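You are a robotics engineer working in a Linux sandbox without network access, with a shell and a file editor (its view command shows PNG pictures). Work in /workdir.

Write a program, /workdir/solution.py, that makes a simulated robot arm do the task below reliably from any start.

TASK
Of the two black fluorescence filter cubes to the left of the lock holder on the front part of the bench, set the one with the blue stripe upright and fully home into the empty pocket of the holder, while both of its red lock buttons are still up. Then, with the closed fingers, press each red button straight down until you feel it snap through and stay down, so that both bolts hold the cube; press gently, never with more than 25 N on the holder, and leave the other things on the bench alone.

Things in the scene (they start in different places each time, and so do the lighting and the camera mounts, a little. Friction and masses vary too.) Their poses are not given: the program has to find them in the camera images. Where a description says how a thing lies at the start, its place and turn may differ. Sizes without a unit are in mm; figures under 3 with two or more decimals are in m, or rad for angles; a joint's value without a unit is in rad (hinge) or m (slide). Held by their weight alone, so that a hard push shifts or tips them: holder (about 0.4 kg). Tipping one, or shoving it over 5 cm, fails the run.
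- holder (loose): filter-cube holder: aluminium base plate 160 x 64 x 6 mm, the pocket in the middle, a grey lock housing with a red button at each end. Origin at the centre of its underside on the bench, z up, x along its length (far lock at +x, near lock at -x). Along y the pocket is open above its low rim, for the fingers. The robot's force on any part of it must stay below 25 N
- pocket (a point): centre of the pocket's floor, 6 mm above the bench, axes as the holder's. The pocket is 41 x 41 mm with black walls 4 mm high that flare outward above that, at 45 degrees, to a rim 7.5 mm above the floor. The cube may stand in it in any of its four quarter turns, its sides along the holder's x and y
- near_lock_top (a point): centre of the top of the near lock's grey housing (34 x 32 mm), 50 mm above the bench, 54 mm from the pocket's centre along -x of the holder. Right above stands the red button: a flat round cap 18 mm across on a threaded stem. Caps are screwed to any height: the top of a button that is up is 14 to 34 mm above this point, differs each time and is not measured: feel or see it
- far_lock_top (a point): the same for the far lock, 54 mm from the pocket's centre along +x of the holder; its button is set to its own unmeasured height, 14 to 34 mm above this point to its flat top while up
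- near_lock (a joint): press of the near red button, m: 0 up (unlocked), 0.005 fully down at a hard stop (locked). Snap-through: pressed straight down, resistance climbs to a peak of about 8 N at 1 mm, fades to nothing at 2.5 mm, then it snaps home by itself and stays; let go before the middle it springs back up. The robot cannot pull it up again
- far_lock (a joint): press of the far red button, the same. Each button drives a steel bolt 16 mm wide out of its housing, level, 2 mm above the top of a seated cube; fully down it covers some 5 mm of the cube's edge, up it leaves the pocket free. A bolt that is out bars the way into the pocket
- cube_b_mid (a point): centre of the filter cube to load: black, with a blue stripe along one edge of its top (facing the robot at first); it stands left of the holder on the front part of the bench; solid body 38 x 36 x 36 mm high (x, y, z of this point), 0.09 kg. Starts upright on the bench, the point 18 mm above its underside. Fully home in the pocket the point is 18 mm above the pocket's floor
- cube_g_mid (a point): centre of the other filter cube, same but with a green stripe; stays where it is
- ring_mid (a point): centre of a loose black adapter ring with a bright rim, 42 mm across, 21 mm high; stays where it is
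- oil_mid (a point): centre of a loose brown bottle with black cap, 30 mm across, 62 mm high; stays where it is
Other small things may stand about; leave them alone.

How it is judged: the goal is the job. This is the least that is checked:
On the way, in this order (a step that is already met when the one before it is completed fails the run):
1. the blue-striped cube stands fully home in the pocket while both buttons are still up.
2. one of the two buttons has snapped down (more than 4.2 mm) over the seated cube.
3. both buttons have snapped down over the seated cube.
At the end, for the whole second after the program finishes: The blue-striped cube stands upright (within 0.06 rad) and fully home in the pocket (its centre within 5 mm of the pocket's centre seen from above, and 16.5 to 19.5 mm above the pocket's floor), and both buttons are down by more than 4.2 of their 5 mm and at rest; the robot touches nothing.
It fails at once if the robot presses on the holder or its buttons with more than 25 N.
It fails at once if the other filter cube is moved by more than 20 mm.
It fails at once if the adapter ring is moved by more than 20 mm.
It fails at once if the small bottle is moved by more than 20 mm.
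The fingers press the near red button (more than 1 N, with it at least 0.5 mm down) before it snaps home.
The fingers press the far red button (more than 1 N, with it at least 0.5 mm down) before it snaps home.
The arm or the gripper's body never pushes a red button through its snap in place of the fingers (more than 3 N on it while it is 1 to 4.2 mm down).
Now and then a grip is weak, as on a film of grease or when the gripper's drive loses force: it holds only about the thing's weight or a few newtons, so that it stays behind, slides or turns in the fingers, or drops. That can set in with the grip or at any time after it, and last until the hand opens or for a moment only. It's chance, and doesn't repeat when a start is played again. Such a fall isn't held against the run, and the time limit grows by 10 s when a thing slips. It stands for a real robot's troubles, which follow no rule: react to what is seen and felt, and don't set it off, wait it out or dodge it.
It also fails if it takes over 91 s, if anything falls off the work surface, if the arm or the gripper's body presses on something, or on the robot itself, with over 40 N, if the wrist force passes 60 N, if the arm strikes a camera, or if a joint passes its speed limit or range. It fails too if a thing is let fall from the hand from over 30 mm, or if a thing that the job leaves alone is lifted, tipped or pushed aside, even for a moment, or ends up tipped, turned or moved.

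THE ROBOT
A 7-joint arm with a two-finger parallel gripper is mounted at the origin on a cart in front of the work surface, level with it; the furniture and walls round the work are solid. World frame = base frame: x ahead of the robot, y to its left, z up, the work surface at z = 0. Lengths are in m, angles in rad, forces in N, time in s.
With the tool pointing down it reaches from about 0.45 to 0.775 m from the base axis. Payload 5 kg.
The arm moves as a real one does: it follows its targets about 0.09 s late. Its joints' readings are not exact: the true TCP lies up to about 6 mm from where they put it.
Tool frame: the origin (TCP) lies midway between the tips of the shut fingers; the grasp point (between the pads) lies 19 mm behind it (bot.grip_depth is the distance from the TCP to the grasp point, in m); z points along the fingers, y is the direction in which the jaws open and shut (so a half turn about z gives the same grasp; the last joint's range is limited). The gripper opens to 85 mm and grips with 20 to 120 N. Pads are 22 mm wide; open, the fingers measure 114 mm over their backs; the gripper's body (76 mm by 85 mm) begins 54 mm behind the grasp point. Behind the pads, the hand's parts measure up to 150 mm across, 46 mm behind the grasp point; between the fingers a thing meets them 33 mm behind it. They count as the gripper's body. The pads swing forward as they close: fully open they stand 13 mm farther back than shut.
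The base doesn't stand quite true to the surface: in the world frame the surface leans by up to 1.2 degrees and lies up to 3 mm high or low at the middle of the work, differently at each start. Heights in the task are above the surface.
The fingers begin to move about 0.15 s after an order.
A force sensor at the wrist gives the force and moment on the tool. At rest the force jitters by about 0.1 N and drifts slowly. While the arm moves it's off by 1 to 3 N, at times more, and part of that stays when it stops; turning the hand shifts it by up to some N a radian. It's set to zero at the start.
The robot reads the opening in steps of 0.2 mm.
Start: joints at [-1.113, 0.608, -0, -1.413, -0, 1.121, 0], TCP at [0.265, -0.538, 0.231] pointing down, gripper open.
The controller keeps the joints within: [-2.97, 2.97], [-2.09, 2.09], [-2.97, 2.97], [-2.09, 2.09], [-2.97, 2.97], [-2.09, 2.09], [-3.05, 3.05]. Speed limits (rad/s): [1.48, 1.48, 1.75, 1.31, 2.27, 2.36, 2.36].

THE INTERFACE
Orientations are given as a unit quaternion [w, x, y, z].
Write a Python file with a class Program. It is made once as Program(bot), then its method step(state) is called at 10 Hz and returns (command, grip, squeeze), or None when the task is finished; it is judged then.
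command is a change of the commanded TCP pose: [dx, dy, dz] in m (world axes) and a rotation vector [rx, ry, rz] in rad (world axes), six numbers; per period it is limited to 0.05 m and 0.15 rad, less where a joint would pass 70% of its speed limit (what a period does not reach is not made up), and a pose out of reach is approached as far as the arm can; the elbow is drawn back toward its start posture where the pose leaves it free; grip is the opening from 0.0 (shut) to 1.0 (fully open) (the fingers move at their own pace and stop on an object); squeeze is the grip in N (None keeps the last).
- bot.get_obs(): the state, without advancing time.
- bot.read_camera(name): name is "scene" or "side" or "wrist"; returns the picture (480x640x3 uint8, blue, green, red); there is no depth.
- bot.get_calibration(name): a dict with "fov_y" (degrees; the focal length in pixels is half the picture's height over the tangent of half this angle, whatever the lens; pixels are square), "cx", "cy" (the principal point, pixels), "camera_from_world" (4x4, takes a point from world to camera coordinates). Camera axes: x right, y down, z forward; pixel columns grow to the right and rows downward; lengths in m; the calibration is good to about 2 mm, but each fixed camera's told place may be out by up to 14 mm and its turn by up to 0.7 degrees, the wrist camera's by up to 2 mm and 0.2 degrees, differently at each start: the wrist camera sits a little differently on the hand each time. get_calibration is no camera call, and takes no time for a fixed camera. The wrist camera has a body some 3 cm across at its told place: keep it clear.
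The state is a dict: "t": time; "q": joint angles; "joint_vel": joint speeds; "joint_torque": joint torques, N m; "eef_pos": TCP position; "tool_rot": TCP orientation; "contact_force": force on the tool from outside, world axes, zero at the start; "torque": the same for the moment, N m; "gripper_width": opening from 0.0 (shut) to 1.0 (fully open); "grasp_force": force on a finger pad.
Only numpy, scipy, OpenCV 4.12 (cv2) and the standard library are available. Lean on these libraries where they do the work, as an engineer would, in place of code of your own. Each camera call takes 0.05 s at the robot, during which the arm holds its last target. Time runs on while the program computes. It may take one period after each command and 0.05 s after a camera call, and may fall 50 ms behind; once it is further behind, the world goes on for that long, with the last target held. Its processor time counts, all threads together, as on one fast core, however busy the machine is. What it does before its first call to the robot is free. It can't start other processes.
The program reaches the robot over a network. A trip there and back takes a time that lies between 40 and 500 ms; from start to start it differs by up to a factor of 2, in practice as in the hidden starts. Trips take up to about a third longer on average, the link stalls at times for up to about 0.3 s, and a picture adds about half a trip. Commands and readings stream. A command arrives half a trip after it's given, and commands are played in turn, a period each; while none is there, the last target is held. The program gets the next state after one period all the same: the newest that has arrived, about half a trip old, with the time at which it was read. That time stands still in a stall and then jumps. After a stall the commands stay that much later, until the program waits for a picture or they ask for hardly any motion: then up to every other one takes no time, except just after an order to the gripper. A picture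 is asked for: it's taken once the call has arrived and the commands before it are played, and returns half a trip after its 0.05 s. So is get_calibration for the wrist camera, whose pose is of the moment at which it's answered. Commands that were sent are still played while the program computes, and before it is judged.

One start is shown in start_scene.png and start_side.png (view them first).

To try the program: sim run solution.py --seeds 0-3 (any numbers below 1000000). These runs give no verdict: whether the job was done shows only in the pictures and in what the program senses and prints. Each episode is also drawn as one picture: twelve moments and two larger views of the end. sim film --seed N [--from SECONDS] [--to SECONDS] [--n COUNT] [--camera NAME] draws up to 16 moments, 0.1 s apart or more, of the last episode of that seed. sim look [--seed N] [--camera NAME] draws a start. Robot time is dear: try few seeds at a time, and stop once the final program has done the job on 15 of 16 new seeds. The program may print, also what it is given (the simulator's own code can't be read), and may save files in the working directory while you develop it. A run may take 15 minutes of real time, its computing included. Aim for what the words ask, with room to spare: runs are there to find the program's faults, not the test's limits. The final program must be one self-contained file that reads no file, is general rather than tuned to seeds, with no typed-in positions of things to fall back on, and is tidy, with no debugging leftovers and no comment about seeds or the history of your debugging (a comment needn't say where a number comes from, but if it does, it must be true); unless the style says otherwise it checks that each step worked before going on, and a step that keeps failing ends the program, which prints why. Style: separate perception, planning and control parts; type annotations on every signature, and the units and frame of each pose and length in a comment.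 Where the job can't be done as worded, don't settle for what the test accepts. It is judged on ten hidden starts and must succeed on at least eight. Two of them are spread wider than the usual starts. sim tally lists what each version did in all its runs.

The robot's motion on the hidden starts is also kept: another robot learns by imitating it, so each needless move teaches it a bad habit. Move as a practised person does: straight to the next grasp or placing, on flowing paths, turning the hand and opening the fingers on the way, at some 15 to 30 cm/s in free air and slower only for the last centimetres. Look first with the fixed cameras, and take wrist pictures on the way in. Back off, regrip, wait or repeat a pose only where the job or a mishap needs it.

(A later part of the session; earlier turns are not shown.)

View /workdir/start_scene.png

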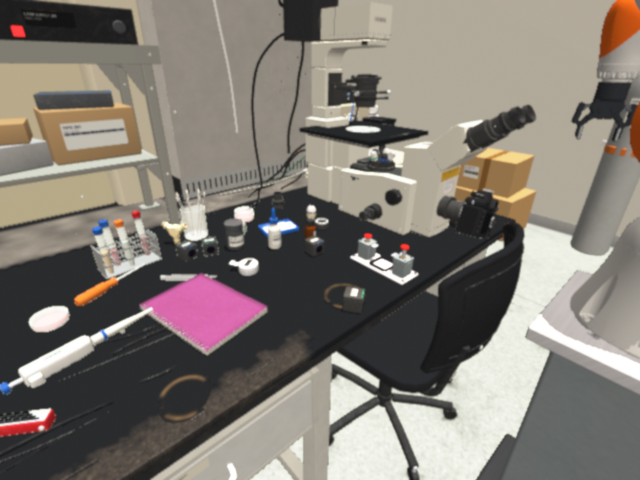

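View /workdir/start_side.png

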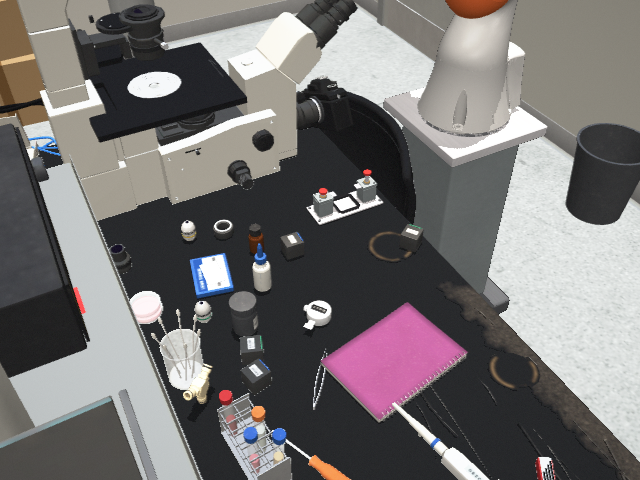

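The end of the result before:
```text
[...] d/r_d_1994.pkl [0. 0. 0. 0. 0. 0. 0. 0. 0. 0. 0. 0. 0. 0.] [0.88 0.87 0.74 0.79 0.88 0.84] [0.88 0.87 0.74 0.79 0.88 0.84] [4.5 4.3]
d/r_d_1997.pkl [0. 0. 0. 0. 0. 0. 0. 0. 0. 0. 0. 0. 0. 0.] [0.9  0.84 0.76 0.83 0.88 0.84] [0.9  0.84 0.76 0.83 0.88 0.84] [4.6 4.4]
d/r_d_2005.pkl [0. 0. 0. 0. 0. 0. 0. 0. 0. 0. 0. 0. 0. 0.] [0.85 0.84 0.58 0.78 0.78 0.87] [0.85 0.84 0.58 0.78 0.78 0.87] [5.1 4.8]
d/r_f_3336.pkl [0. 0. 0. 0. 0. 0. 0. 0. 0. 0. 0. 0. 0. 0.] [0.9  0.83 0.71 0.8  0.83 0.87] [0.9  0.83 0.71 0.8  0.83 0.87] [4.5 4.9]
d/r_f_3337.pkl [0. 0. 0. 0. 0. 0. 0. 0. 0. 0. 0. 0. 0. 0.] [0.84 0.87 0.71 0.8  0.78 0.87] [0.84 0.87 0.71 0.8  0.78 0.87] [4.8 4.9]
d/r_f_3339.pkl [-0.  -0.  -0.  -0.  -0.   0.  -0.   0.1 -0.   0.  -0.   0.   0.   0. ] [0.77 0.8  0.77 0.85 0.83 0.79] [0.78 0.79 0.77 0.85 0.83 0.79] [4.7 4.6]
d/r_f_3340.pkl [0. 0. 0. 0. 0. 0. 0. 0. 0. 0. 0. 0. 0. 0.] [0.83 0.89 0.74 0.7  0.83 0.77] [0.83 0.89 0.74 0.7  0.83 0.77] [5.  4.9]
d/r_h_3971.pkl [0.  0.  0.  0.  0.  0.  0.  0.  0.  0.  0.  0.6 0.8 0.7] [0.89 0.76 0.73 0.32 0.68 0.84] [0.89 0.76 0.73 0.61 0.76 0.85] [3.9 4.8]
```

```bash
cd /workdir && ls && md5sum solution.py && python3 -m pyflakes solution.py; sim run solution.py --seeds 3000-3007 2>&1 | tail -80
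```

```text
d
dev.py
dev_A.py
dev_B.py
dev_C.py
dev_D.py
dev_E.py
dev_G.py
dev_tail.py
ev.py
f_A.py
f_B.py
f_C.py
f_D.py
f_E.py
f_G.py
f_W.py
fault.py
mk.sh
oA.txt
oB.txt
oC.txt
oD.txt
p_ctrl.py
p_geom.py
p_perc.py
p_plan.py
pics
probe0.py
probe1.py
solution.py
start_scene.png
start_side.png
t1.py
t10.py
t11.py
t2.py
t3.py
t4.py
t5.py
t6.py
t7.py
t8.py
t9.py
u.py
v0.py
v1.py
v2.py
v3.py
69c6a992ff5ad9f2d14456bc1f5388f4  solution.py
seed 3000: ran (20.45 s, 0.17 s of it while the program computed)
  peaks (forces smoothed over 0.04 s; joint_speed as a share of its limit): {'wrist_N': 8.74, 'joint_speed': 0.61}
  printed:
    Done: the cube is home and both buttons are down.
seed 3001: ran (19.97 s, 0.16 s of it while the program computed)
  peaks (forces smoothed over 0.04 s; joint_speed as a share of its limit): {'wrist_N': 8.19, 'joint_speed': 0.52}
  printed:
    Done: the cube is home and both buttons are down.
seed 3002: ran (20.4 s, 0.13 s of it while the program computed)
  peaks (forces smoothed over 0.04 s; joint_speed as a share of its limit): {'wrist_N': 7.95, 'joint_speed': 0.45}
  printed:
    Done: the cube is home and both buttons are down.
seed 3003: ran (18.7 s, 0.13 s of it while the program computed)
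  peaks (forces smoothed over 0.04 s; joint_speed as a share of its limit): {'wrist_N': 8.13, 'joint_speed': 0.55}
  printed:
    Done: the cube is home and both buttons are down.
seed 3004: ran (19.3 s, 0.2 s of it while the program computed)
  peaks (forces smoothed over 0.04 s; joint_speed as a share of its limit): {'wrist_N': 9.28, 'joint_speed': 0.49}
  printed:
    The grip has wavered: measuring the cube again over the pocket.
    Done: the cube is home and both buttons are down.
seed 3005: ran (19.91 s, 0.14 s of it while the program computed)
  peaks (forces smoothed over 0.04 s; joint_speed as a share of its limit): {'wrist_N': 9.25, 'joint_speed': 0.54}
  printed:
    Done: the cube is home and both buttons are down.
seed 3006: ran (19.02 s, 0.14 s of it while the program computed)
  peaks (forces smoothed over 0.04 s; joint_speed as a share of its limit): {'wrist_N': 8.13, 'joint_speed': 0.47}
  printed:
    Done: the cube is home and both buttons are down.
seed 3007: ran (25.45 s, 0.19 s of it while the program computed)
  peaks (forces smoothed over 0.04 s; joint_speed as a share of its limit): {'wrist_N': 8.07, 'joint_speed': 0.5}
  printed:
    The cube is not in the fingers.
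    Done: the cube is home and both buttons are down.
seed 3000 drawn, picture: /workdir/pics/film_58_3000.png
seed 3001 drawn, picture: /workdir/pics/film_58_3001.png
seed 3002 drawn, picture: /workdir/pics/film_58_3002.png
seed 3003 drawn, picture: /workdir/pics/film_58_3003.png
seed 3004 drawn, picture: /workdir/pics/film_58_3004.png
seed 3005 drawn, picture: /workdir/pics/film_58_3005.png
seed 3006 drawn, picture: /workdir/pics/film_58_3006.png
seed 3007 drawn, picture: /workdir/pics/film_58_3007.png
8 run
```

```bash
cd /workdir && md5sum solution.py; sim run solution.py --seeds 3008-3015 2>&1 | tail -80
```

View /workdir/pics/film_58_3007.png

```text
69c6a992ff5ad9f2d14456bc1f5388f4  solution.py
seed 3008: ran (19.54 s, 0.1 s of it while the program computed)
  peaks (forces smoothed over 0.04 s; joint_speed as a share of its limit): {'wrist_N': 8.89, 'joint_speed': 0.55}
  printed:
    Done: the cube is home and both buttons are down.
seed 3009: ran (18.72 s, 0.12 s of it while the program computed)
  peaks (forces smoothed over 0.04 s; joint_speed as a share of its limit): {'wrist_N': 8.88, 'joint_speed': 0.4}
  printed:
    Done: the cube is home and both buttons are down.
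seed 3010: ran (19.73 s, 0.07 s of it while the program computed)
  peaks (forces smoothed over 0.04 s; joint_speed as a share of its limit): {'wrist_N': 10.79, 'joint_speed': 0.47}
  printed:
    Done: the cube is home and both buttons are down.
seed 3011: ran (18.69 s, 0.13 s of it while the program computed)
  peaks (forces smoothed over 0.04 s; joint_speed as a share of its limit): {'wrist_N': 8.09, 'joint_speed': 0.48}
  printed:
    Done: the cube is home and both buttons are down.
seed 3012: ran (29.22 s, 0.32 s of it while the program computed)
  peaks (forces smoothed over 0.04 s; joint_speed as a share of its limit): {'wrist_N': 8.62, 'joint_speed': 0.49}
  printed:
    The cube is not in the fingers.
    The cube is not in the fingers.
    Done: the cube is home and both buttons are down.
seed 3013: ran (19.47 s, 0.12 s of it while the program computed)
  peaks (forces smoothed over 0.04 s; joint_speed as a share of its limit): {'wrist_N': 9.12, 'joint_speed': 0.43}
  printed:
    Done: the cube is home and both buttons are down.
seed 3014: ran (20.72 s, 0.08 s of it while the program computed)
  peaks (forces smoothed over 0.04 s; joint_speed as a share of its limit): {'wrist_N': 8.15, 'joint_speed': 0.52}
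  printed:
    Done: the cube is home and both buttons are down.
seed 3015: ran (20.67 s, 0.17 s of it while the program computed)
  peaks (forces smoothed over 0.04 s; joint_speed as a share of its limit): {'wrist_N': 8.02, 'joint_speed': 0.52}
  printed:
    Done: the cube is home and both buttons are down.
seed 3008 drawn, picture: /workdir/pics/film_66_3008.png
seed 3009 drawn, picture: /workdir/pics/film_66_3009.png
seed 3010 drawn, picture: /workdir/pics/film_66_3010.png
seed 3011 drawn, picture: /workdir/pics/film_66_3011.png
seed 3012 drawn, picture: /workdir/pics/film_66_3012.png
seed 3013 drawn, picture: /workdir/pics/film_66_3013.png
seed 3014 drawn, picture: /workdir/pics/film_66_3014.png
seed 3015 drawn, picture: /workdir/pics/film_66_3015.png
8 run
```

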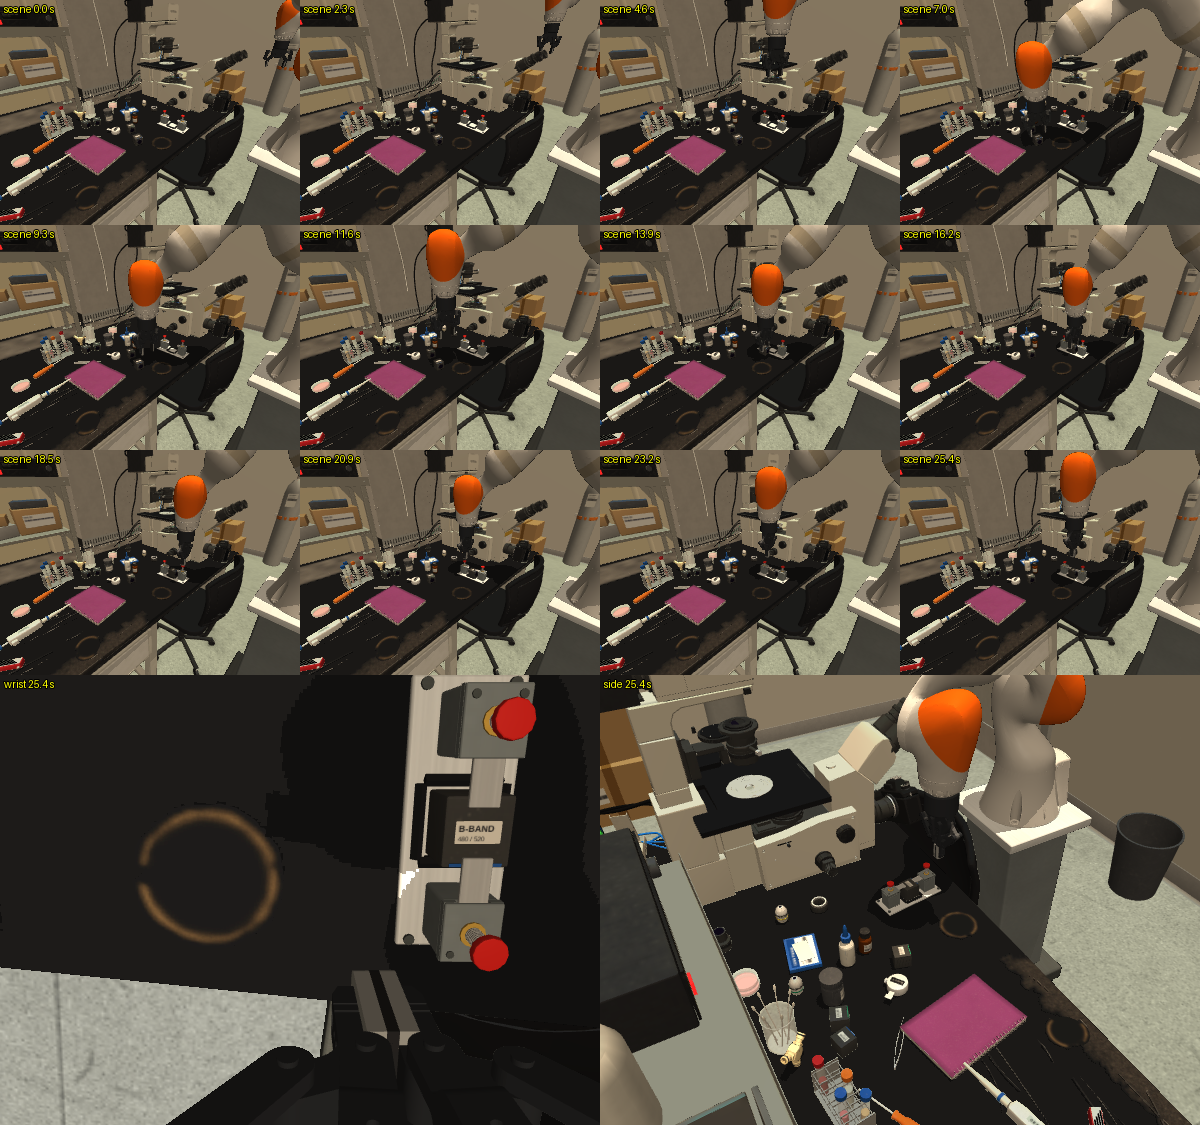

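```bash
cd /workdir && python3 -c "
import cv2,glob,numpy as np
T=[]
for s in range(3000,3016):
    im=cv2.imread(glob.glob(f'pics/film_*_{s}.png')[0])[675:,:600]
    im=cv2.resize(im,(440,330),interpolation=cv2.INTER_AREA); cv2.putText(im,str(s),(5,40),0,.7,(0,255,0),2); T.append(im)
cv2.imwrite('d/ends.png',np.vstack([np.hstack(T[i:i+4]) for i in range(0,16,4)]))
"; sim film --seed 3012 --from 6 --to 21 --n 16 --camera wrist; sim film --seed 3012 --from 6 --to 21 --n 16 --camera side; cat p_ctrl.py
```

View /workdir/d/ends.png

```text
picture: /workdir/pics/part_3_3012.png
picture: /workdir/pics/part_4_3012.png
# ======================================================================================
# Control
# ======================================================================================

Command = tuple[Array, float, float]   # pose change (m, rad; world), opening (0 to 1), grip (N)
Steps = Generator[Command, None, Any]

SQUEEZE = 40.0          # N
TOUCH_FORCE = 5.0       # N upward at the wrist that counts as a touch
PAD_TOUCH_FORCE = 1.0   # N on a pad of the shut fingers that counts as a touch
STOP_FORCE = 14.0       # N upward, more than a button resists before its hard stop
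FEEL_LEAD = 0.0016      # m: too short a way to pass a button's force peak unnoticed
TIP_HALF = 0.0065       # m, half the thickness of the shut fingertips
CAP_STANDOFF = 0.0025   # m above a cap at which feeling for it starts
PRESS_DEPTH = 0.003     # m beyond the first touch: past the snap, short of the hard stop
LOAD_TRIES, VIEW_TRIES, GRIP_TRIES, PRESS_TRIES = 4, 3, 3, 3


class Mishap(Exception):
    """A step went wrong in a way that a fresh look and another try can mend."""


class Arm:
    """Turns poses into the robot's commands, and takes its pictures."""

    def __init__(self, bot: Any, state: dict[str, Any]) -> None:
        self.bot = bot
        self.state = state
        self.target = self.tool        # commanded tool pose, world
        self.opening = MAX_OPENING     # commanded, m
        self.matrix, camera = pinhole(bot.get_calibration("wrist"))
        self.mount = self.tool.inv() @ camera  # wrist camera, tool frame

    @property
    def tool(self) -> Pose:
        """Latest reported tool pose, world."""
        return Pose(np.array(self.state["eef_pos"]),
                    Rotation.from_quat(np.roll(self.state["tool_rot"], -1)).as_matrix())

    @property
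    def width(self) -> float:
        """Latest reported opening, m."""
        return self.state["gripper_width"] * MAX_OPENING

    @property
    def lift_force(self) -> float:
        """Latest reported force on the tool along world z, N."""
        return float(self.state["contact_force"][2])

    @property
    def pad_force(self) -> float:
        """Latest reported force on a finger pad, N."""
        return float(self.state["grasp_force"])

    def command(self, pose: Pose) -> Command:
        """The command that makes `pose` (world) the tool's target."""
        change = np.append(pose.p - self.target.p, turn_between(self.target, pose))
        self.target = pose
        return change, self.opening / MAX_OPENING, SQUEEZE

    def move(self, route: Sequence[Pose], blend: float = 0.05, gentle_end: bool = False,
             each_period: Callable[[float], bool | None] = lambda left: None) -> Steps:
        """Flow through tool poses (world), rounding corners over `blend` (m).

        `each_period` is told the time left (s) before every command, and may return True
        to break off.  Returns whether the move was completed.
        """
        poses = trajectory([self.target, *route], blend, gentle_end)
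        for index, pose in enumerate(poses):
            if each_period((len(poses) - index) * PERIOD):
                return False
            yield self.command(pose)
        return True

    def wait(self, done: Callable[[], bool], timeout: float) -> Steps:
        """Hold the target until `done`, for at most `timeout` (s)."""
        for _ in range(round(timeout / PERIOD)):
            if done():
                return
            yield self.command(self.target)

    def feel(self, way: Array, reach: float, touching: Callable[[], bool]) -> Steps:
        """Creep along `way` (unit, world) for up to `reach` (m); returns whether it touched.

        The target never runs more than FEEL_LEAD ahead of the reported TCP, which bounds
        the overshoot however late the readings are.
        """
        start = self.target
        for _ in range(100):
            depth = (self.tool.p - start.p) @ way
            if depth > -0.003 and touching():
                return True
            if depth > reach - 0.0002:
                break
            aimed = (self.target.p - start.p) @ way
            wanted = min(depth + FEEL_LEAD, aimed + FEEL_LEAD / 2)
            yield self.command(start.moved(way * np.clip(wanted, aimed, reach)))
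        return False

    def fixed_views(self) -> list[View]:
        """Pictures from the two fixed cameras."""
        return [View(self.bot.read_camera(name).astype(np.float32), *pinhole(self.bot.get_calibration(name)))
                for name in ("side", "scene")]

    def look(self) -> Steps:
        """Let the arm catch up with its target and return a wrist view."""
        yield from self.wait(lambda: False, 2 * PERIOD)
        image = self.bot.read_camera("wrist").astype(np.float32)
        self.state = self.bot.get_obs()
        if np.linalg.norm(self.tool.p - self.target.p) > 0.002:  # the target was out of reach
            self.target = self.tool
        hand = tuple(box.placed(self.tool) for box in finger_boxes(self.width))
        return View(image, self.matrix, self.tool @ self.mount, hand)


class Job:
    """The task, step by step."""

    def __init__(self, arm: Arm) -> None:
        self.arm = arm
        self.fixed = arm.fixed_views()
        holder = rough_holder(self.fixed)
        cube = rough_cube(self.fixed, BLUENESS, Pose.at((0, 0, 0)))
        if holder is None or cube is None:
            raise TaskError("the fixed cameras do not show both the holder and the blue cube")
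        self.holder = Holder(holder, np.full(2, CAP_HIGH))
        self.cube = cube                     # best known pose of the blue cube, world
        self.held = Pose.at((0, 0, 0))       # the cube in the tool frame, once it is gripped
        self.cube_lean = 0.0                 # rad, away from the microscope while seating
        self.hands = (POINTING_DOWN, POINTING_DOWN)  # tool attitude by button, holder frame
        self.clutter = np.empty((0, 3))      # points on things to leave alone; m, world
        self.touches: dict[int, float] = {}  # by button: TCP height at its first touch; m, holder z

    def run(self) -> Steps:
        yield from self.load_cube()
        yield from self.lock()
        print("Done: the cube is home and both buttons are down.")

    def in_holder(self, pose: Pose) -> Pose:
        """A pose from the world into the holder frame."""
        return self.holder.pose.inv() @ pose

    def in_world(self, poses: Sequence[Pose]) -> list[Pose]:
        """Poses from the holder frame into the world."""
        return [self.holder.pose @ pose for pose in poses]

    def over_button(self, button: int, z: float) -> Pose:
        """Tool pose (world) over the near (0) or far (1) button at height `z` (m, holder frame)."""
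        return self.holder.pose @ self.hands[button].moved((LOCK_X[button], 0, z))

    def straight_up(self, height: float) -> Pose:
        """The tool's target (world) raised to at least `height` (m, holder z)."""
        rise = height - self.in_holder(self.arm.target).p[2]
        return self.arm.target.moved(max(rise, 0.0) * self.holder.pose.r[:, 2])

    def survey_pose(self, holder_doubt: float, cube_doubt: float) -> Pose:
        """Tool pose (world) for seeing holder and cube, each known to within its doubt (m)."""
        return plan_survey(self.arm.matrix, self.arm.mount, self.holder.pose, self.cube.p,
                           holder_doubt, cube_doubt)

    # ---- Loading the cube

    def load_cube(self) -> Steps:
        """Get the cube home in the pocket, starting afresh after a mishap."""
        route = plan_pass(self.survey_pose(0.015, 0.025))
        for _ in range(LOAD_TRIES):
            yield from self.survey(route)
            if is_seated(self.in_holder(self.cube)):
                return
            try:
                yield from self.fetch()
                yield from self.insert()
                yield from self.check_seat()
                return
            except Mishap as mishap:
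                print(f"{mishap}.")
            if self.in_holder(self.arm.target).p[2] < CAP_HIGH:  # the fingers may still be on the cube
                yield from self.release()
            route = [self.straight_up(OVER_LOCKS + 0.02), self.survey_pose(0.01, 0.04)]
        raise TaskError(f"the cube is not home in the pocket after {LOAD_TRIES} tries")

    def survey(self, route: Sequence[Pose]) -> Steps:
        """Follow `route` (world) to a viewpoint and measure holder, cube and clutter."""
        arm = self.arm

        def open_when_clear(left: float) -> None:
            if arm.target.p[2] > OVER_LOCKS:
                arm.opening = APPROACH_OPENING

        for _ in range(VIEW_TRIES):
            yield from arm.move(route, 0.18, each_period=open_when_clear)
            view = yield from arm.look()
            holder = find_holder(view)
            self.holder = holder or self.holder
            cube = find_cube(view, self.holder)
            if holder and cube:
                self.cube = cube
                self.clutter = holder.pose.apply(find_clutter(view, self.fixed, holder, cube))
                self.hands = plan_press_hands(holder, arm.mount.p)
                return
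            self.cube = cube or rough_cube(arm.fixed_views(), BLUENESS, self.holder.pose) or self.cube
            route = [self.survey_pose(0.005 if holder else 0.04, 0.005 if cube else 0.05)]
        raise TaskError(f"the wrist camera does not show the {'blue cube upright' if holder else 'holder'}")

    def check_held(self, left: float = 0.0) -> None:
        """Follow the cube in the fingers; a mishap if their opening says that it is gone."""
        if abs(self.arm.width - CUBE_HALF[:2].sum()) > 0.006:
            raise Mishap("The cube is not in the fingers")
        self.cube = self.arm.tool @ self.held

    def fetch(self) -> Steps:
        """Bring the cube to the pocket's entry, and measure how it sits in the fingers."""
        arm = self.arm

        def close_on_arrival(left: float) -> None:
            if left < 1.5 * PERIOD:
                arm.opening = 0.0

        for _ in range(GRIP_TRIES):
            clutter = self.holder.pose.inv().apply(self.clutter)
            obstacles = np.vstack([clutter, *(box.points() for box in self.holder.boxes())])
            approach = plan_grasp(self.in_holder(arm.target), self.in_holder(self.cube), obstacles)
            if clearance(approach, wrist_boxes(arm.mount.p), microscope_points(self.holder.pose)) < 0:
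                raise TaskError("the cube lies too near the microscope to be grasped")
            yield from arm.move(self.in_world(approach), 0.1, True, close_on_arrival)
            arm.opening = 0.0
            grasp = arm.target
            self.held = grasp.inv() @ self.cube
            self.cube_lean = plan_seating_lean(self.holder.pose, self.held, arm.mount.p)
            carry = self.in_world(plan_carry(approach[-1], self.held, self.cube_lean, self.holder, clutter))
            yield from arm.wait(lambda: arm.width < 2 * CUBE_HALF[0] + 0.002, 2.0)
            yield from arm.move(carry, CARRY_BLEND, each_period=self.check_held)

            slip = yield from self.measure_grip()
            if slip is not None and slip[0] < 0.004 and slip[1] < 0.1:
                return
            if carry[-1].p[2] - grasp.p[2] > CARRY_HEIGHTS[0] + 0.015:  # no room below: take it back
                back = [pose.moved(0.015 * UP) for pose in carry[-2::-1]]
                yield from arm.move([*back, grasp.moved(CARRY_HEIGHTS[0] * UP)], CARRY_BLEND,
                                    each_period=self.check_held)
            if slip is None:
                raise Mishap("The cube has slipped out of place in the fingers")
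            print("The cube has slipped in the fingers: setting it down for a new grip.")
            yield from self.set_down()
        raise Mishap("The cube keeps slipping")

    def measure_grip(self) -> Steps:
        """Measure the held cube and the holder in one picture, so that camera errors cancel.

        Returns how far the cube has slid (m) and turned (rad) in the fingers, or None if it
        cannot be made out.
        """
        view = yield from self.arm.look()
        self.check_held()
        cube = find_held_cube(view, self.cube, self.holder)
        if cube is None:
            return None
        before, self.held, self.cube = self.held, self.arm.tool.inv() @ cube, cube
        self.holder = track_holder(view, self.holder, cube) or self.holder
        shift = self.held.p - before.p  # along tool y it is just the jaws centring the cube
        return float(np.hypot(shift[0], shift[2])), (before.inv() @ self.held).tilt

    def set_down(self) -> Steps:
        """Lower the held cube to just above what is under it and let go."""
        cube = self.in_holder(self.arm.target @ self.held)
        sink = max(height_above_support(cube) - 0.003, 0.0)
        yield from self.arm.move([self.arm.target.moved(-sink * UP)], gentle_end=True)
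        standing = stood_on_bench(cube)
        if standing is None:
            raise Mishap("The cube may not be standing on the bench")
        yield from self.release()
        self.cube = self.holder.pose @ standing

    def way_in(self) -> list[Pose]:
        """Tool poses (world) above the pocket and down in it, for the cube as it is held."""
        seated = seating_pose(self.held, self.cube_lean)
        rise = max(self.in_holder(self.arm.target).p[2] - seated.p[2], CARRY_HEIGHTS[0] - FLOOR_Z)
        return self.in_world([seated.moved(rise * UP), seated.moved(SEAT_GAP * UP)])

    def insert(self) -> Steps:
        """Take the held cube over the pocket, lower it between the walls, and let go."""
        arm = self.arm
        width, force = arm.width, arm.pad_force

        def grip_wavers(left: float) -> bool:
            self.check_held()
            return abs(arm.width - width) > 0.0005 or arm.pad_force < 0.6 * force

        if not (yield from arm.move(self.way_in(), 0.01, True, grip_wavers)):
            print("The grip has wavered: measuring the cube again over the pocket.")
            yield from arm.move([pose.moved(0.01 * UP) for pose in (arm.target, self.way_in()[0])], 0.01,
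                                each_period=self.check_held)
            slip = yield from self.measure_grip()
            if slip is None or slip[1] > 0.2:
                low = self.holder.pose @ seating_pose(self.held, self.cube_lean).moved(0.025 * UP)
                yield from arm.move([low], gentle_end=True)
                raise Mishap("The cube has slipped out of place in the fingers")
            yield from arm.move(self.way_in(), 0.01, True, self.check_held)
        self.cube = arm.target @ self.held
        yield from self.release()

    def release(self) -> Steps:
        """Open the fingers just wide enough to leave the cube."""
        self.arm.opening = release_opening(self.in_holder(self.arm.target @ POINTING_DOWN).tilt)
        yield from self.arm.wait(lambda: self.arm.width > 2 * CUBE_HALF[0] + 0.002, 1.5)

    def shut_when_clear(self, left: float) -> None:
        """Shut the fingers as soon as they are above a seated cube."""
        if self.in_holder(self.arm.target).p[2] > FLOOR_Z + CUBE_TOP + 0.008:
            self.arm.opening = 0.0

    def check_seat(self) -> Steps:
        """Go to the near button and see from there whether the cube is home."""
        height = self.holder.cap_tops[0] + CHECK_HEIGHT
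        yield from self.arm.move([self.straight_up(height), self.over_button(0, height)], 0.035,
                                 each_period=self.shut_when_clear)
        view = yield from self.arm.look()
        self.holder = track_holder(view, self.holder, self.cube) or self.holder
        cube = find_cube(view, self.holder)
        if cube is None:
            raise Mishap("The cube cannot be made out in the pocket")
        self.cube = cube
        if not is_seated(self.in_holder(cube)):
            raise Mishap("The cube is not home in the pocket")

    # ---- Locking

    def lock(self) -> Steps:
        """Press both buttons, withdraw, and see that they have stayed down."""
        up = [0, 1]
        for _ in range(PRESS_TRIES):
            unsure = []
            for button in up:
                if not (yield from self.press(button)):
                    unsure.append(button)
            yield from self.arm.move([self.straight_up(self.holder.cap_tops.max() + HOP),
                                      self.holder.pose @ self.hands[0].moved(WITHDRAWN)], 0.03)
            view = yield from self.arm.look()
            seen = track_holder(view, self.holder, self.cube, BUTTON_TRAVEL)
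            up = unsure
            if seen is not None:
                sunk = self.holder.cap_tops - seen.cap_tops
                self.holder = replace(self.holder, pose=seen.pose)
                up = [i for i in (0, 1) if sunk[i] < BUTTON_TRAVEL * (0.6 if i in unsure else 0.2)]
            if not up:
                return
            print("A button is still up.")
        raise TaskError(f"a button does not stay down after {PRESS_TRIES} presses")

    def press(self, button: int) -> Steps:
        """Press the near (0) or far (1) button; returns whether it was felt to snap through."""
        arm = self.arm
        down = -self.holder.pose.r[:, 2]
        # TCP heights for a touch: as seen, with a leaning tip's low edge, then as felt before.
        tops = self.holder.cap_tops + [TIP_HALF * (hand @ POINTING_DOWN).tilt for hand in self.hands]
        misses = [touch - tops[i] for i, touch in self.touches.items()]
        top = self.touches.get(button, tops[button] + (misses[0] if misses else 0.0))
        route = [self.over_button(button, top + CAP_STANDOFF)]
        if np.linalg.norm((route[0].p - arm.target.p)[:2]) > CAP_RADIUS:
            hop = self.holder.cap_tops.max() + HOP
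            route[:0] = [self.straight_up(hop), self.over_button(button, hop)]
        unloaded = arm.lift_force
        yield from arm.move(route, 0.03, True, self.shut_when_clear)

        def touching() -> bool:
            return arm.pad_force > PAD_TOUCH_FORCE or arm.lift_force - unloaded > TOUCH_FORCE

        # A button that was touched before may be down by now, and its hard stop is rigid.
        reach = CAP_STANDOFF + (0.0015 if button in self.touches else 0.006)
        if not (yield from arm.feel(down, reach, touching)):
            return False
        self.touches.setdefault(button, self.in_holder(arm.tool).p[2])
        bottom = arm.tool.p + PRESS_DEPTH * down
        peak = 0.0
        for _ in range(25):
            force = arm.lift_force - unloaded
            peak = max(peak, force)
            if force > STOP_FORCE:
                break
            if force < peak / 2 and not touching() and (bottom - arm.tool.p) @ down < 0.0006:
                return True
            yield arm.command(arm.target.moved(down * np.clip((bottom - arm.target.p) @ down, 0, 0.001)))
        return False


class Program:
    """Entry point: hands out the job's commands one period at a time."""

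    def __init__(self, bot: Any) -> None:
        cv2.setNumThreads(1)
        self.bot = bot
        self.arm: Arm | None = None
        self.steps: Iterator[Command] = iter(())

    def step(self, state: dict[str, Any]) -> Command | None:
        try:
            if self.arm is None:
                self.arm = Arm(self.bot, state)
                self.steps = Job(self.arm).run()
            self.arm.state = state
            return next(self.steps, None)
        except TaskError as error:
            print(f"Stopped: {error}.")
            return None
```

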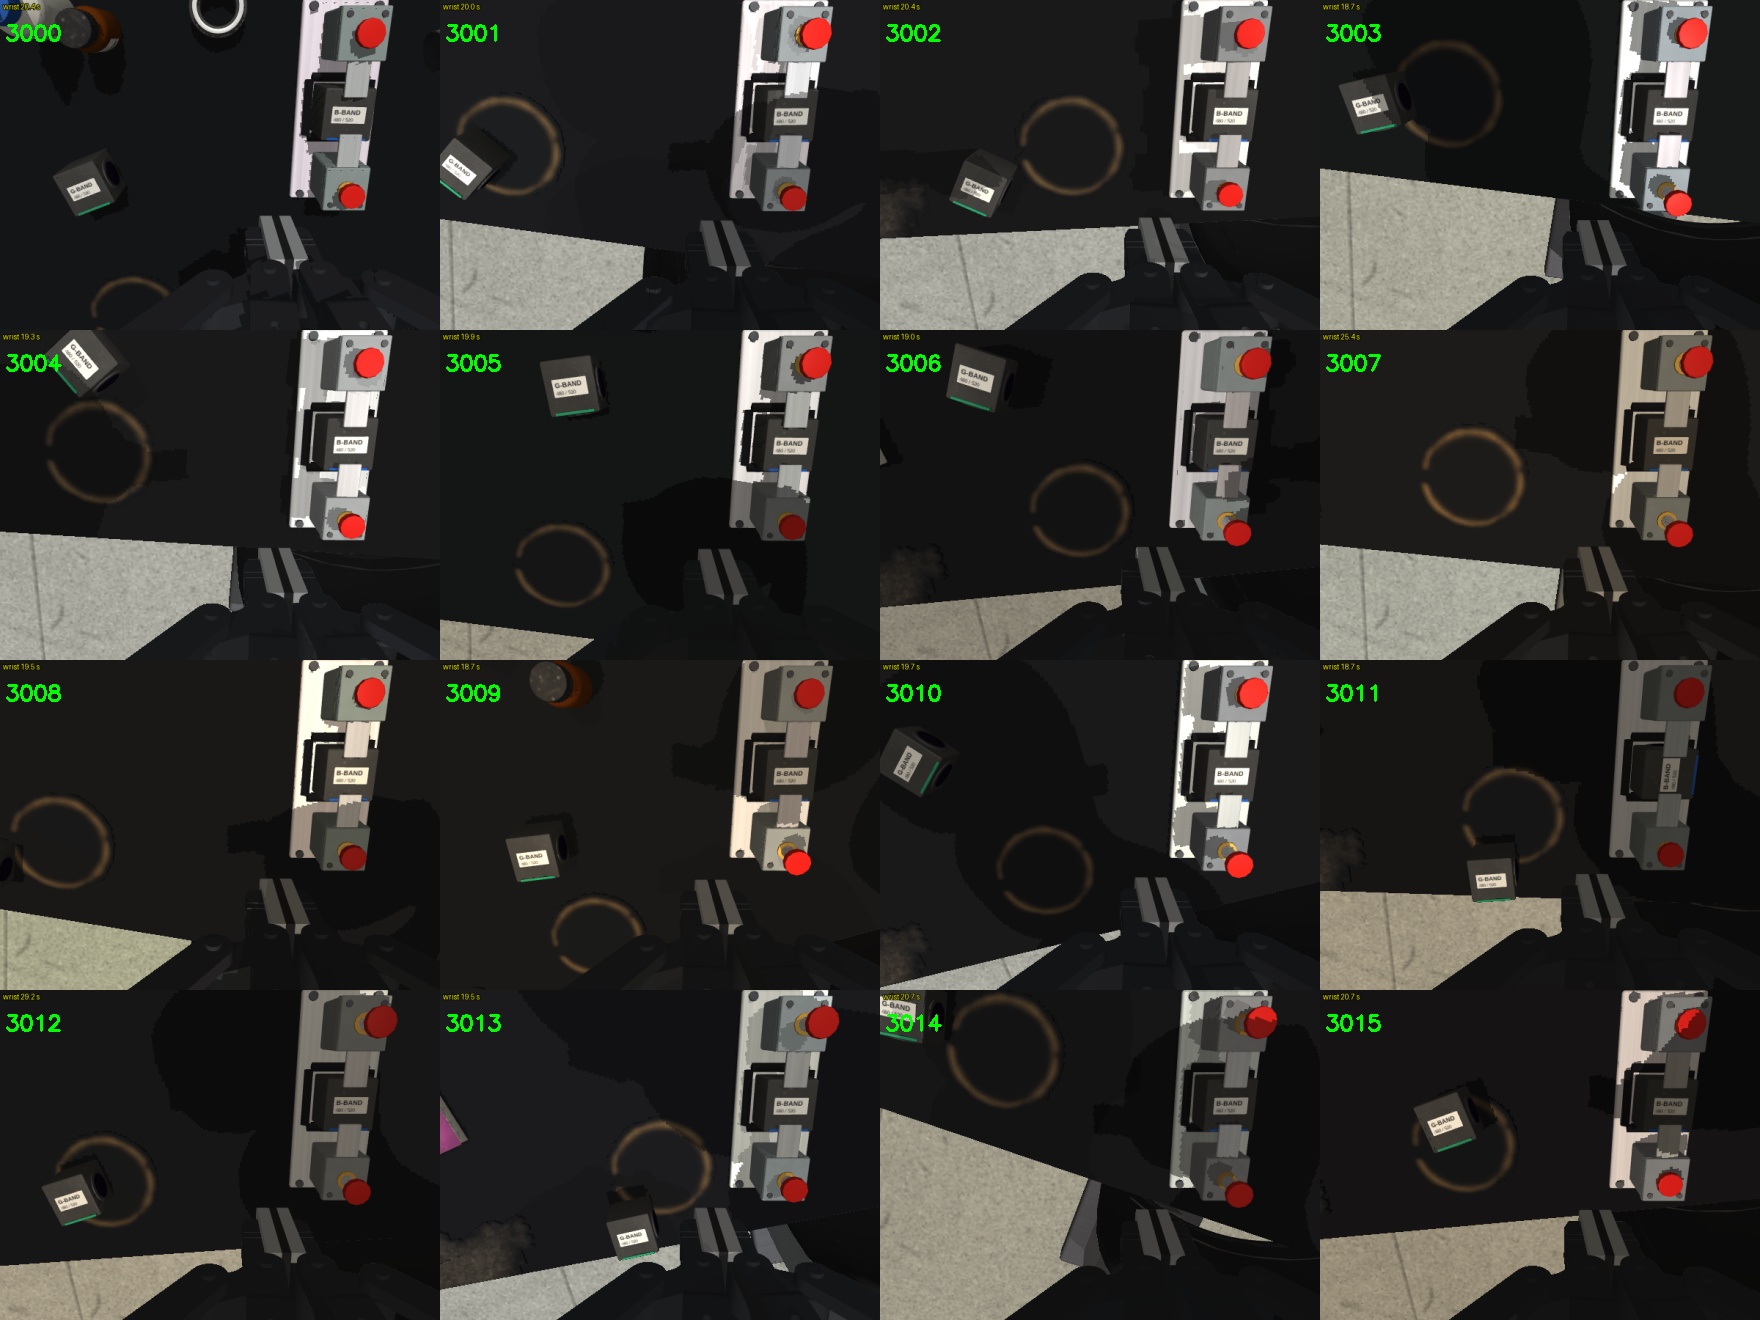

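View /workdir/pics/part_3_3012.png

View /workdir/pics/part_4_3012.png

```bash
cd /workdir && sim film --seed 3007 --from 7 --to 10.5 --n 16 --camera wrist; sim film --seed 3004 --from 8.5 --to 13 --n 16 --camera wrist; sim tally | tail -70
```

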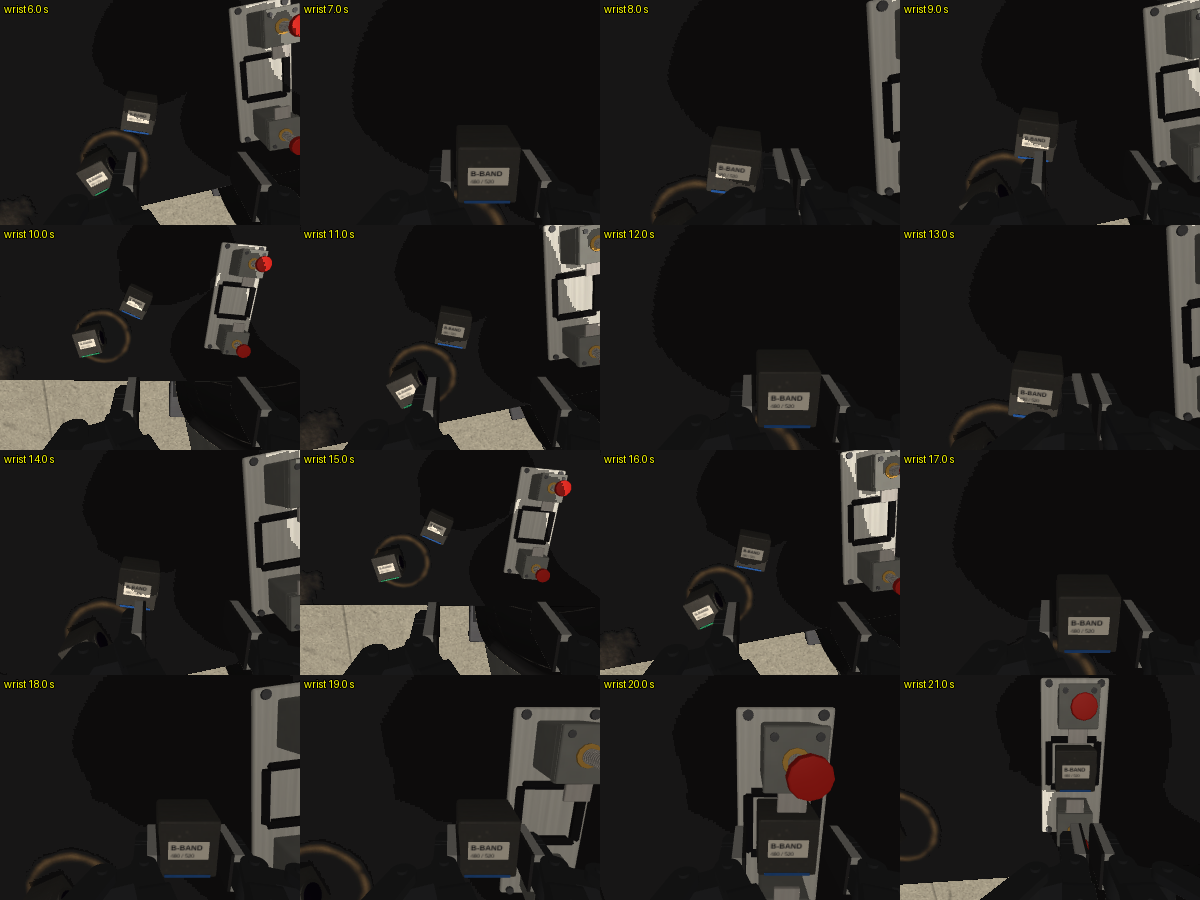

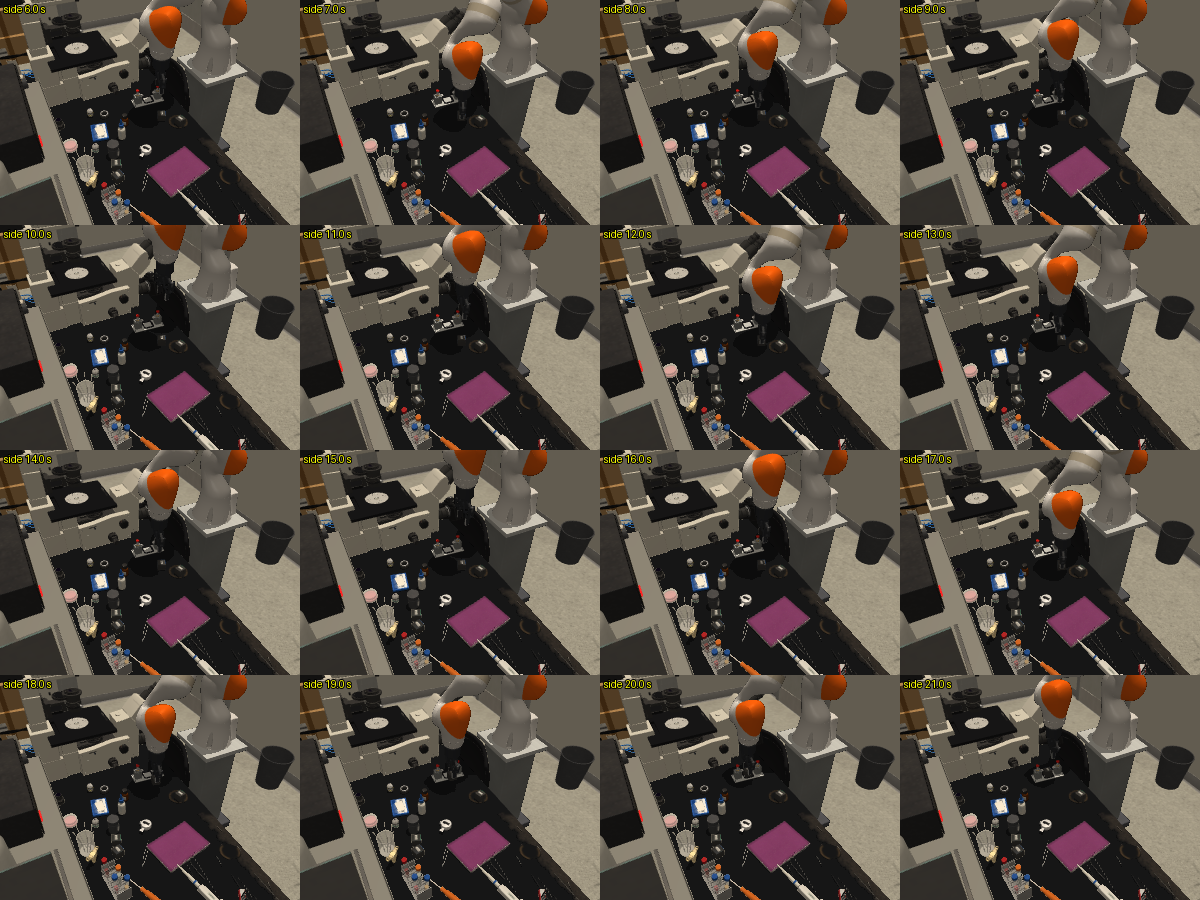

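```text
picture: /workdir/pics/part_5_3007.png
picture: /workdir/pics/part_6_3004.png
versions 1-6: 26 runs
version 7, dev.py: 3 runs, on seeds 101,148,162; peak wrist force 44 N, highest fall 0 mm, largest shift of a thing to be left alone 0 mm
version 8, dev.py: 4 runs, on seeds 101-102,148,162; peak wrist force 10 N, highest fall 1 mm, largest shift of a thing to be left alone 0 mm
version 9, dev_B.py: 1 runs, on seeds 13; peak wrist force 66 N, highest fall 5 mm, largest shift of a thing to be left alone 0 mm
version 10, dev_D.py: 1 runs, on seeds 7; peak wrist force 7 N, highest fall 74 mm, largest shift of a thing to be left alone 0 mm
version 11, dev_C.py: 1 runs, on seeds 15; peak wrist force 11 N, highest fall 0 mm, largest shift of a thing to be left alone 0 mm
version 12, dev_A.py: 1 runs, on seeds 8; peak wrist force 9 N, highest fall 16 mm, largest shift of a thing to be left alone 0 mm
version 13, dev_G.py: 1 runs, on seeds 7; peak wrist force 7 N, highest fall 1 mm, largest shift of a thing to be left alone 0 mm
version 14, dev_E.py: 1 runs, on seeds 13; peak wrist force 9 N, highest fall 2 mm, largest shift of a thing to be left alone 0 mm
version 15, dev.py: 2 runs, on seeds 13,16; peak wrist force 10 N, highest fall 13 mm, largest shift of a thing to be left alone 0 mm
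version 16, solution.py: 8 runs, on seeds 2000-2007; peak wrist force 11 N, highest fall 0 mm, largest shift of a thing to be left alone 0 mm
version 17, dev.py: 1 runs, on seeds 2000; peak wrist force 9 N, highest fall 0 mm, largest shift of a thing to be left alone 0 mm
version 18, solution.py as it stands: 16 runs, on seeds 3000-3015; peak wrist force 11 N, highest fall 0 mm, largest shift of a thing to be left alone 0 mm
```

```bash
cd /workdir && sim run solution.py --seeds 3012 2>&1 | tail; sim tally | tail -2; grep -n -i -E "seed|debug|todo|open\(|pickle" solution.py; md5sum solution.py
```

View /workdir/pics/part_5_3007.png

View /workdir/pics/part_6_3004.png

```text
seed 3012: ran (19.17 s, 0.07 s of it while the program computed)
  peaks (forces smoothed over 0.04 s; joint_speed as a share of its limit): {'wrist_N': 8.38, 'joint_speed': 0.48}
  printed:
    Done: the cube is home and both buttons are down.
seed 3012 drawn, picture: /workdir/pics/film_67_3012.png
1 run
version 17, dev.py: 1 runs, on seeds 2000; peak wrist force 9 N, highest fall 0 mm, largest shift of a thing to be left alone 0 mm
version 18, solution.py as it stands: 17 runs, on seeds 3000-3015; peak wrist force 11 N, highest fall 0 mm, largest shift of a thing to be left alone 0 mm
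69c6a992ff5ad9f2d14456bc1f5388f4  solution.py
```

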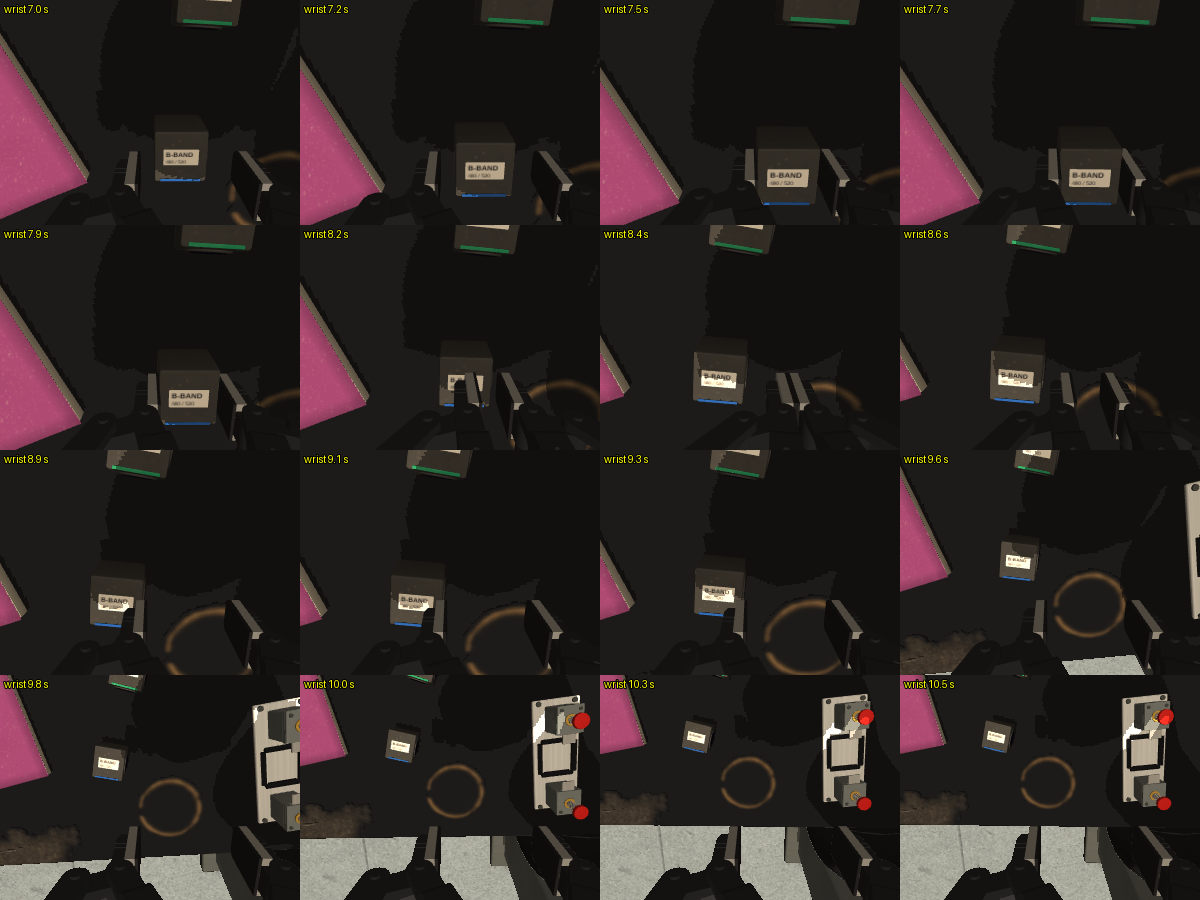

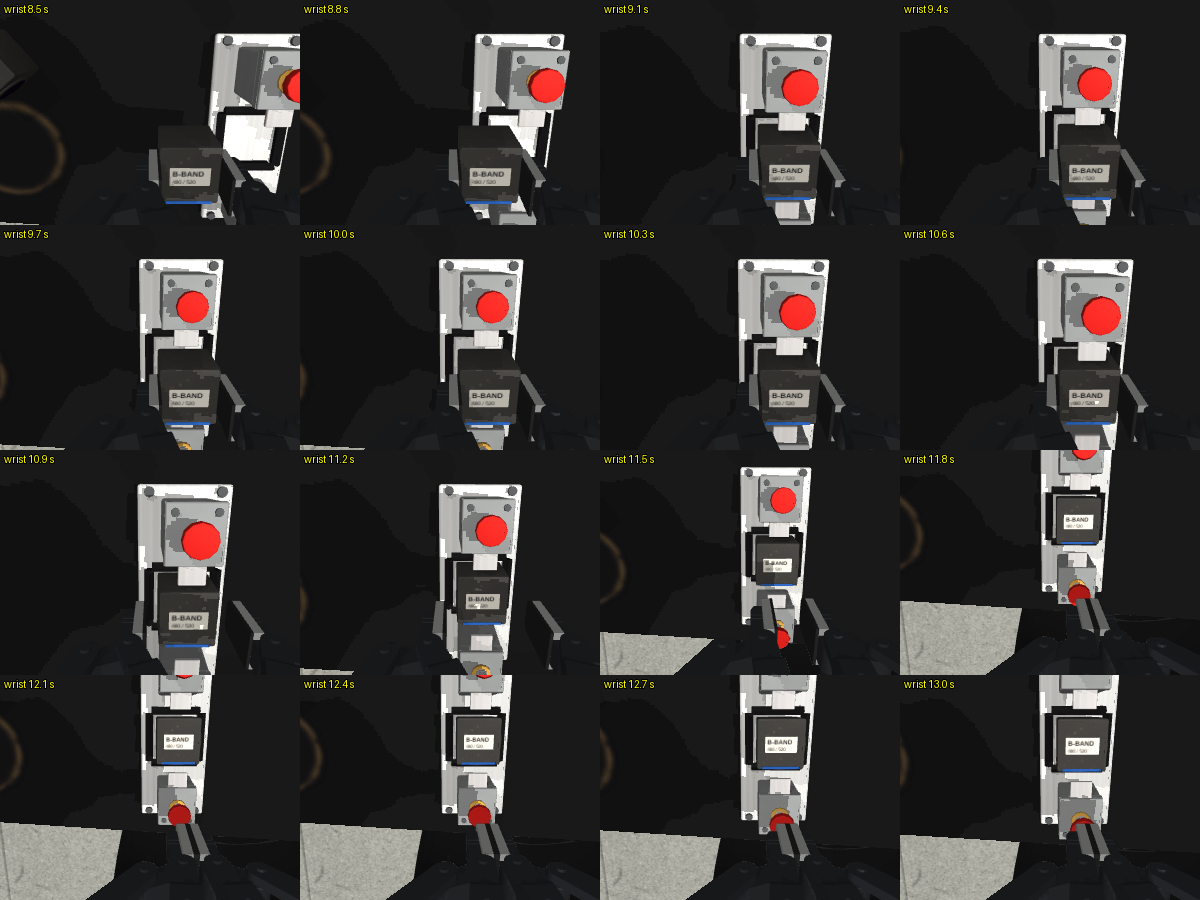

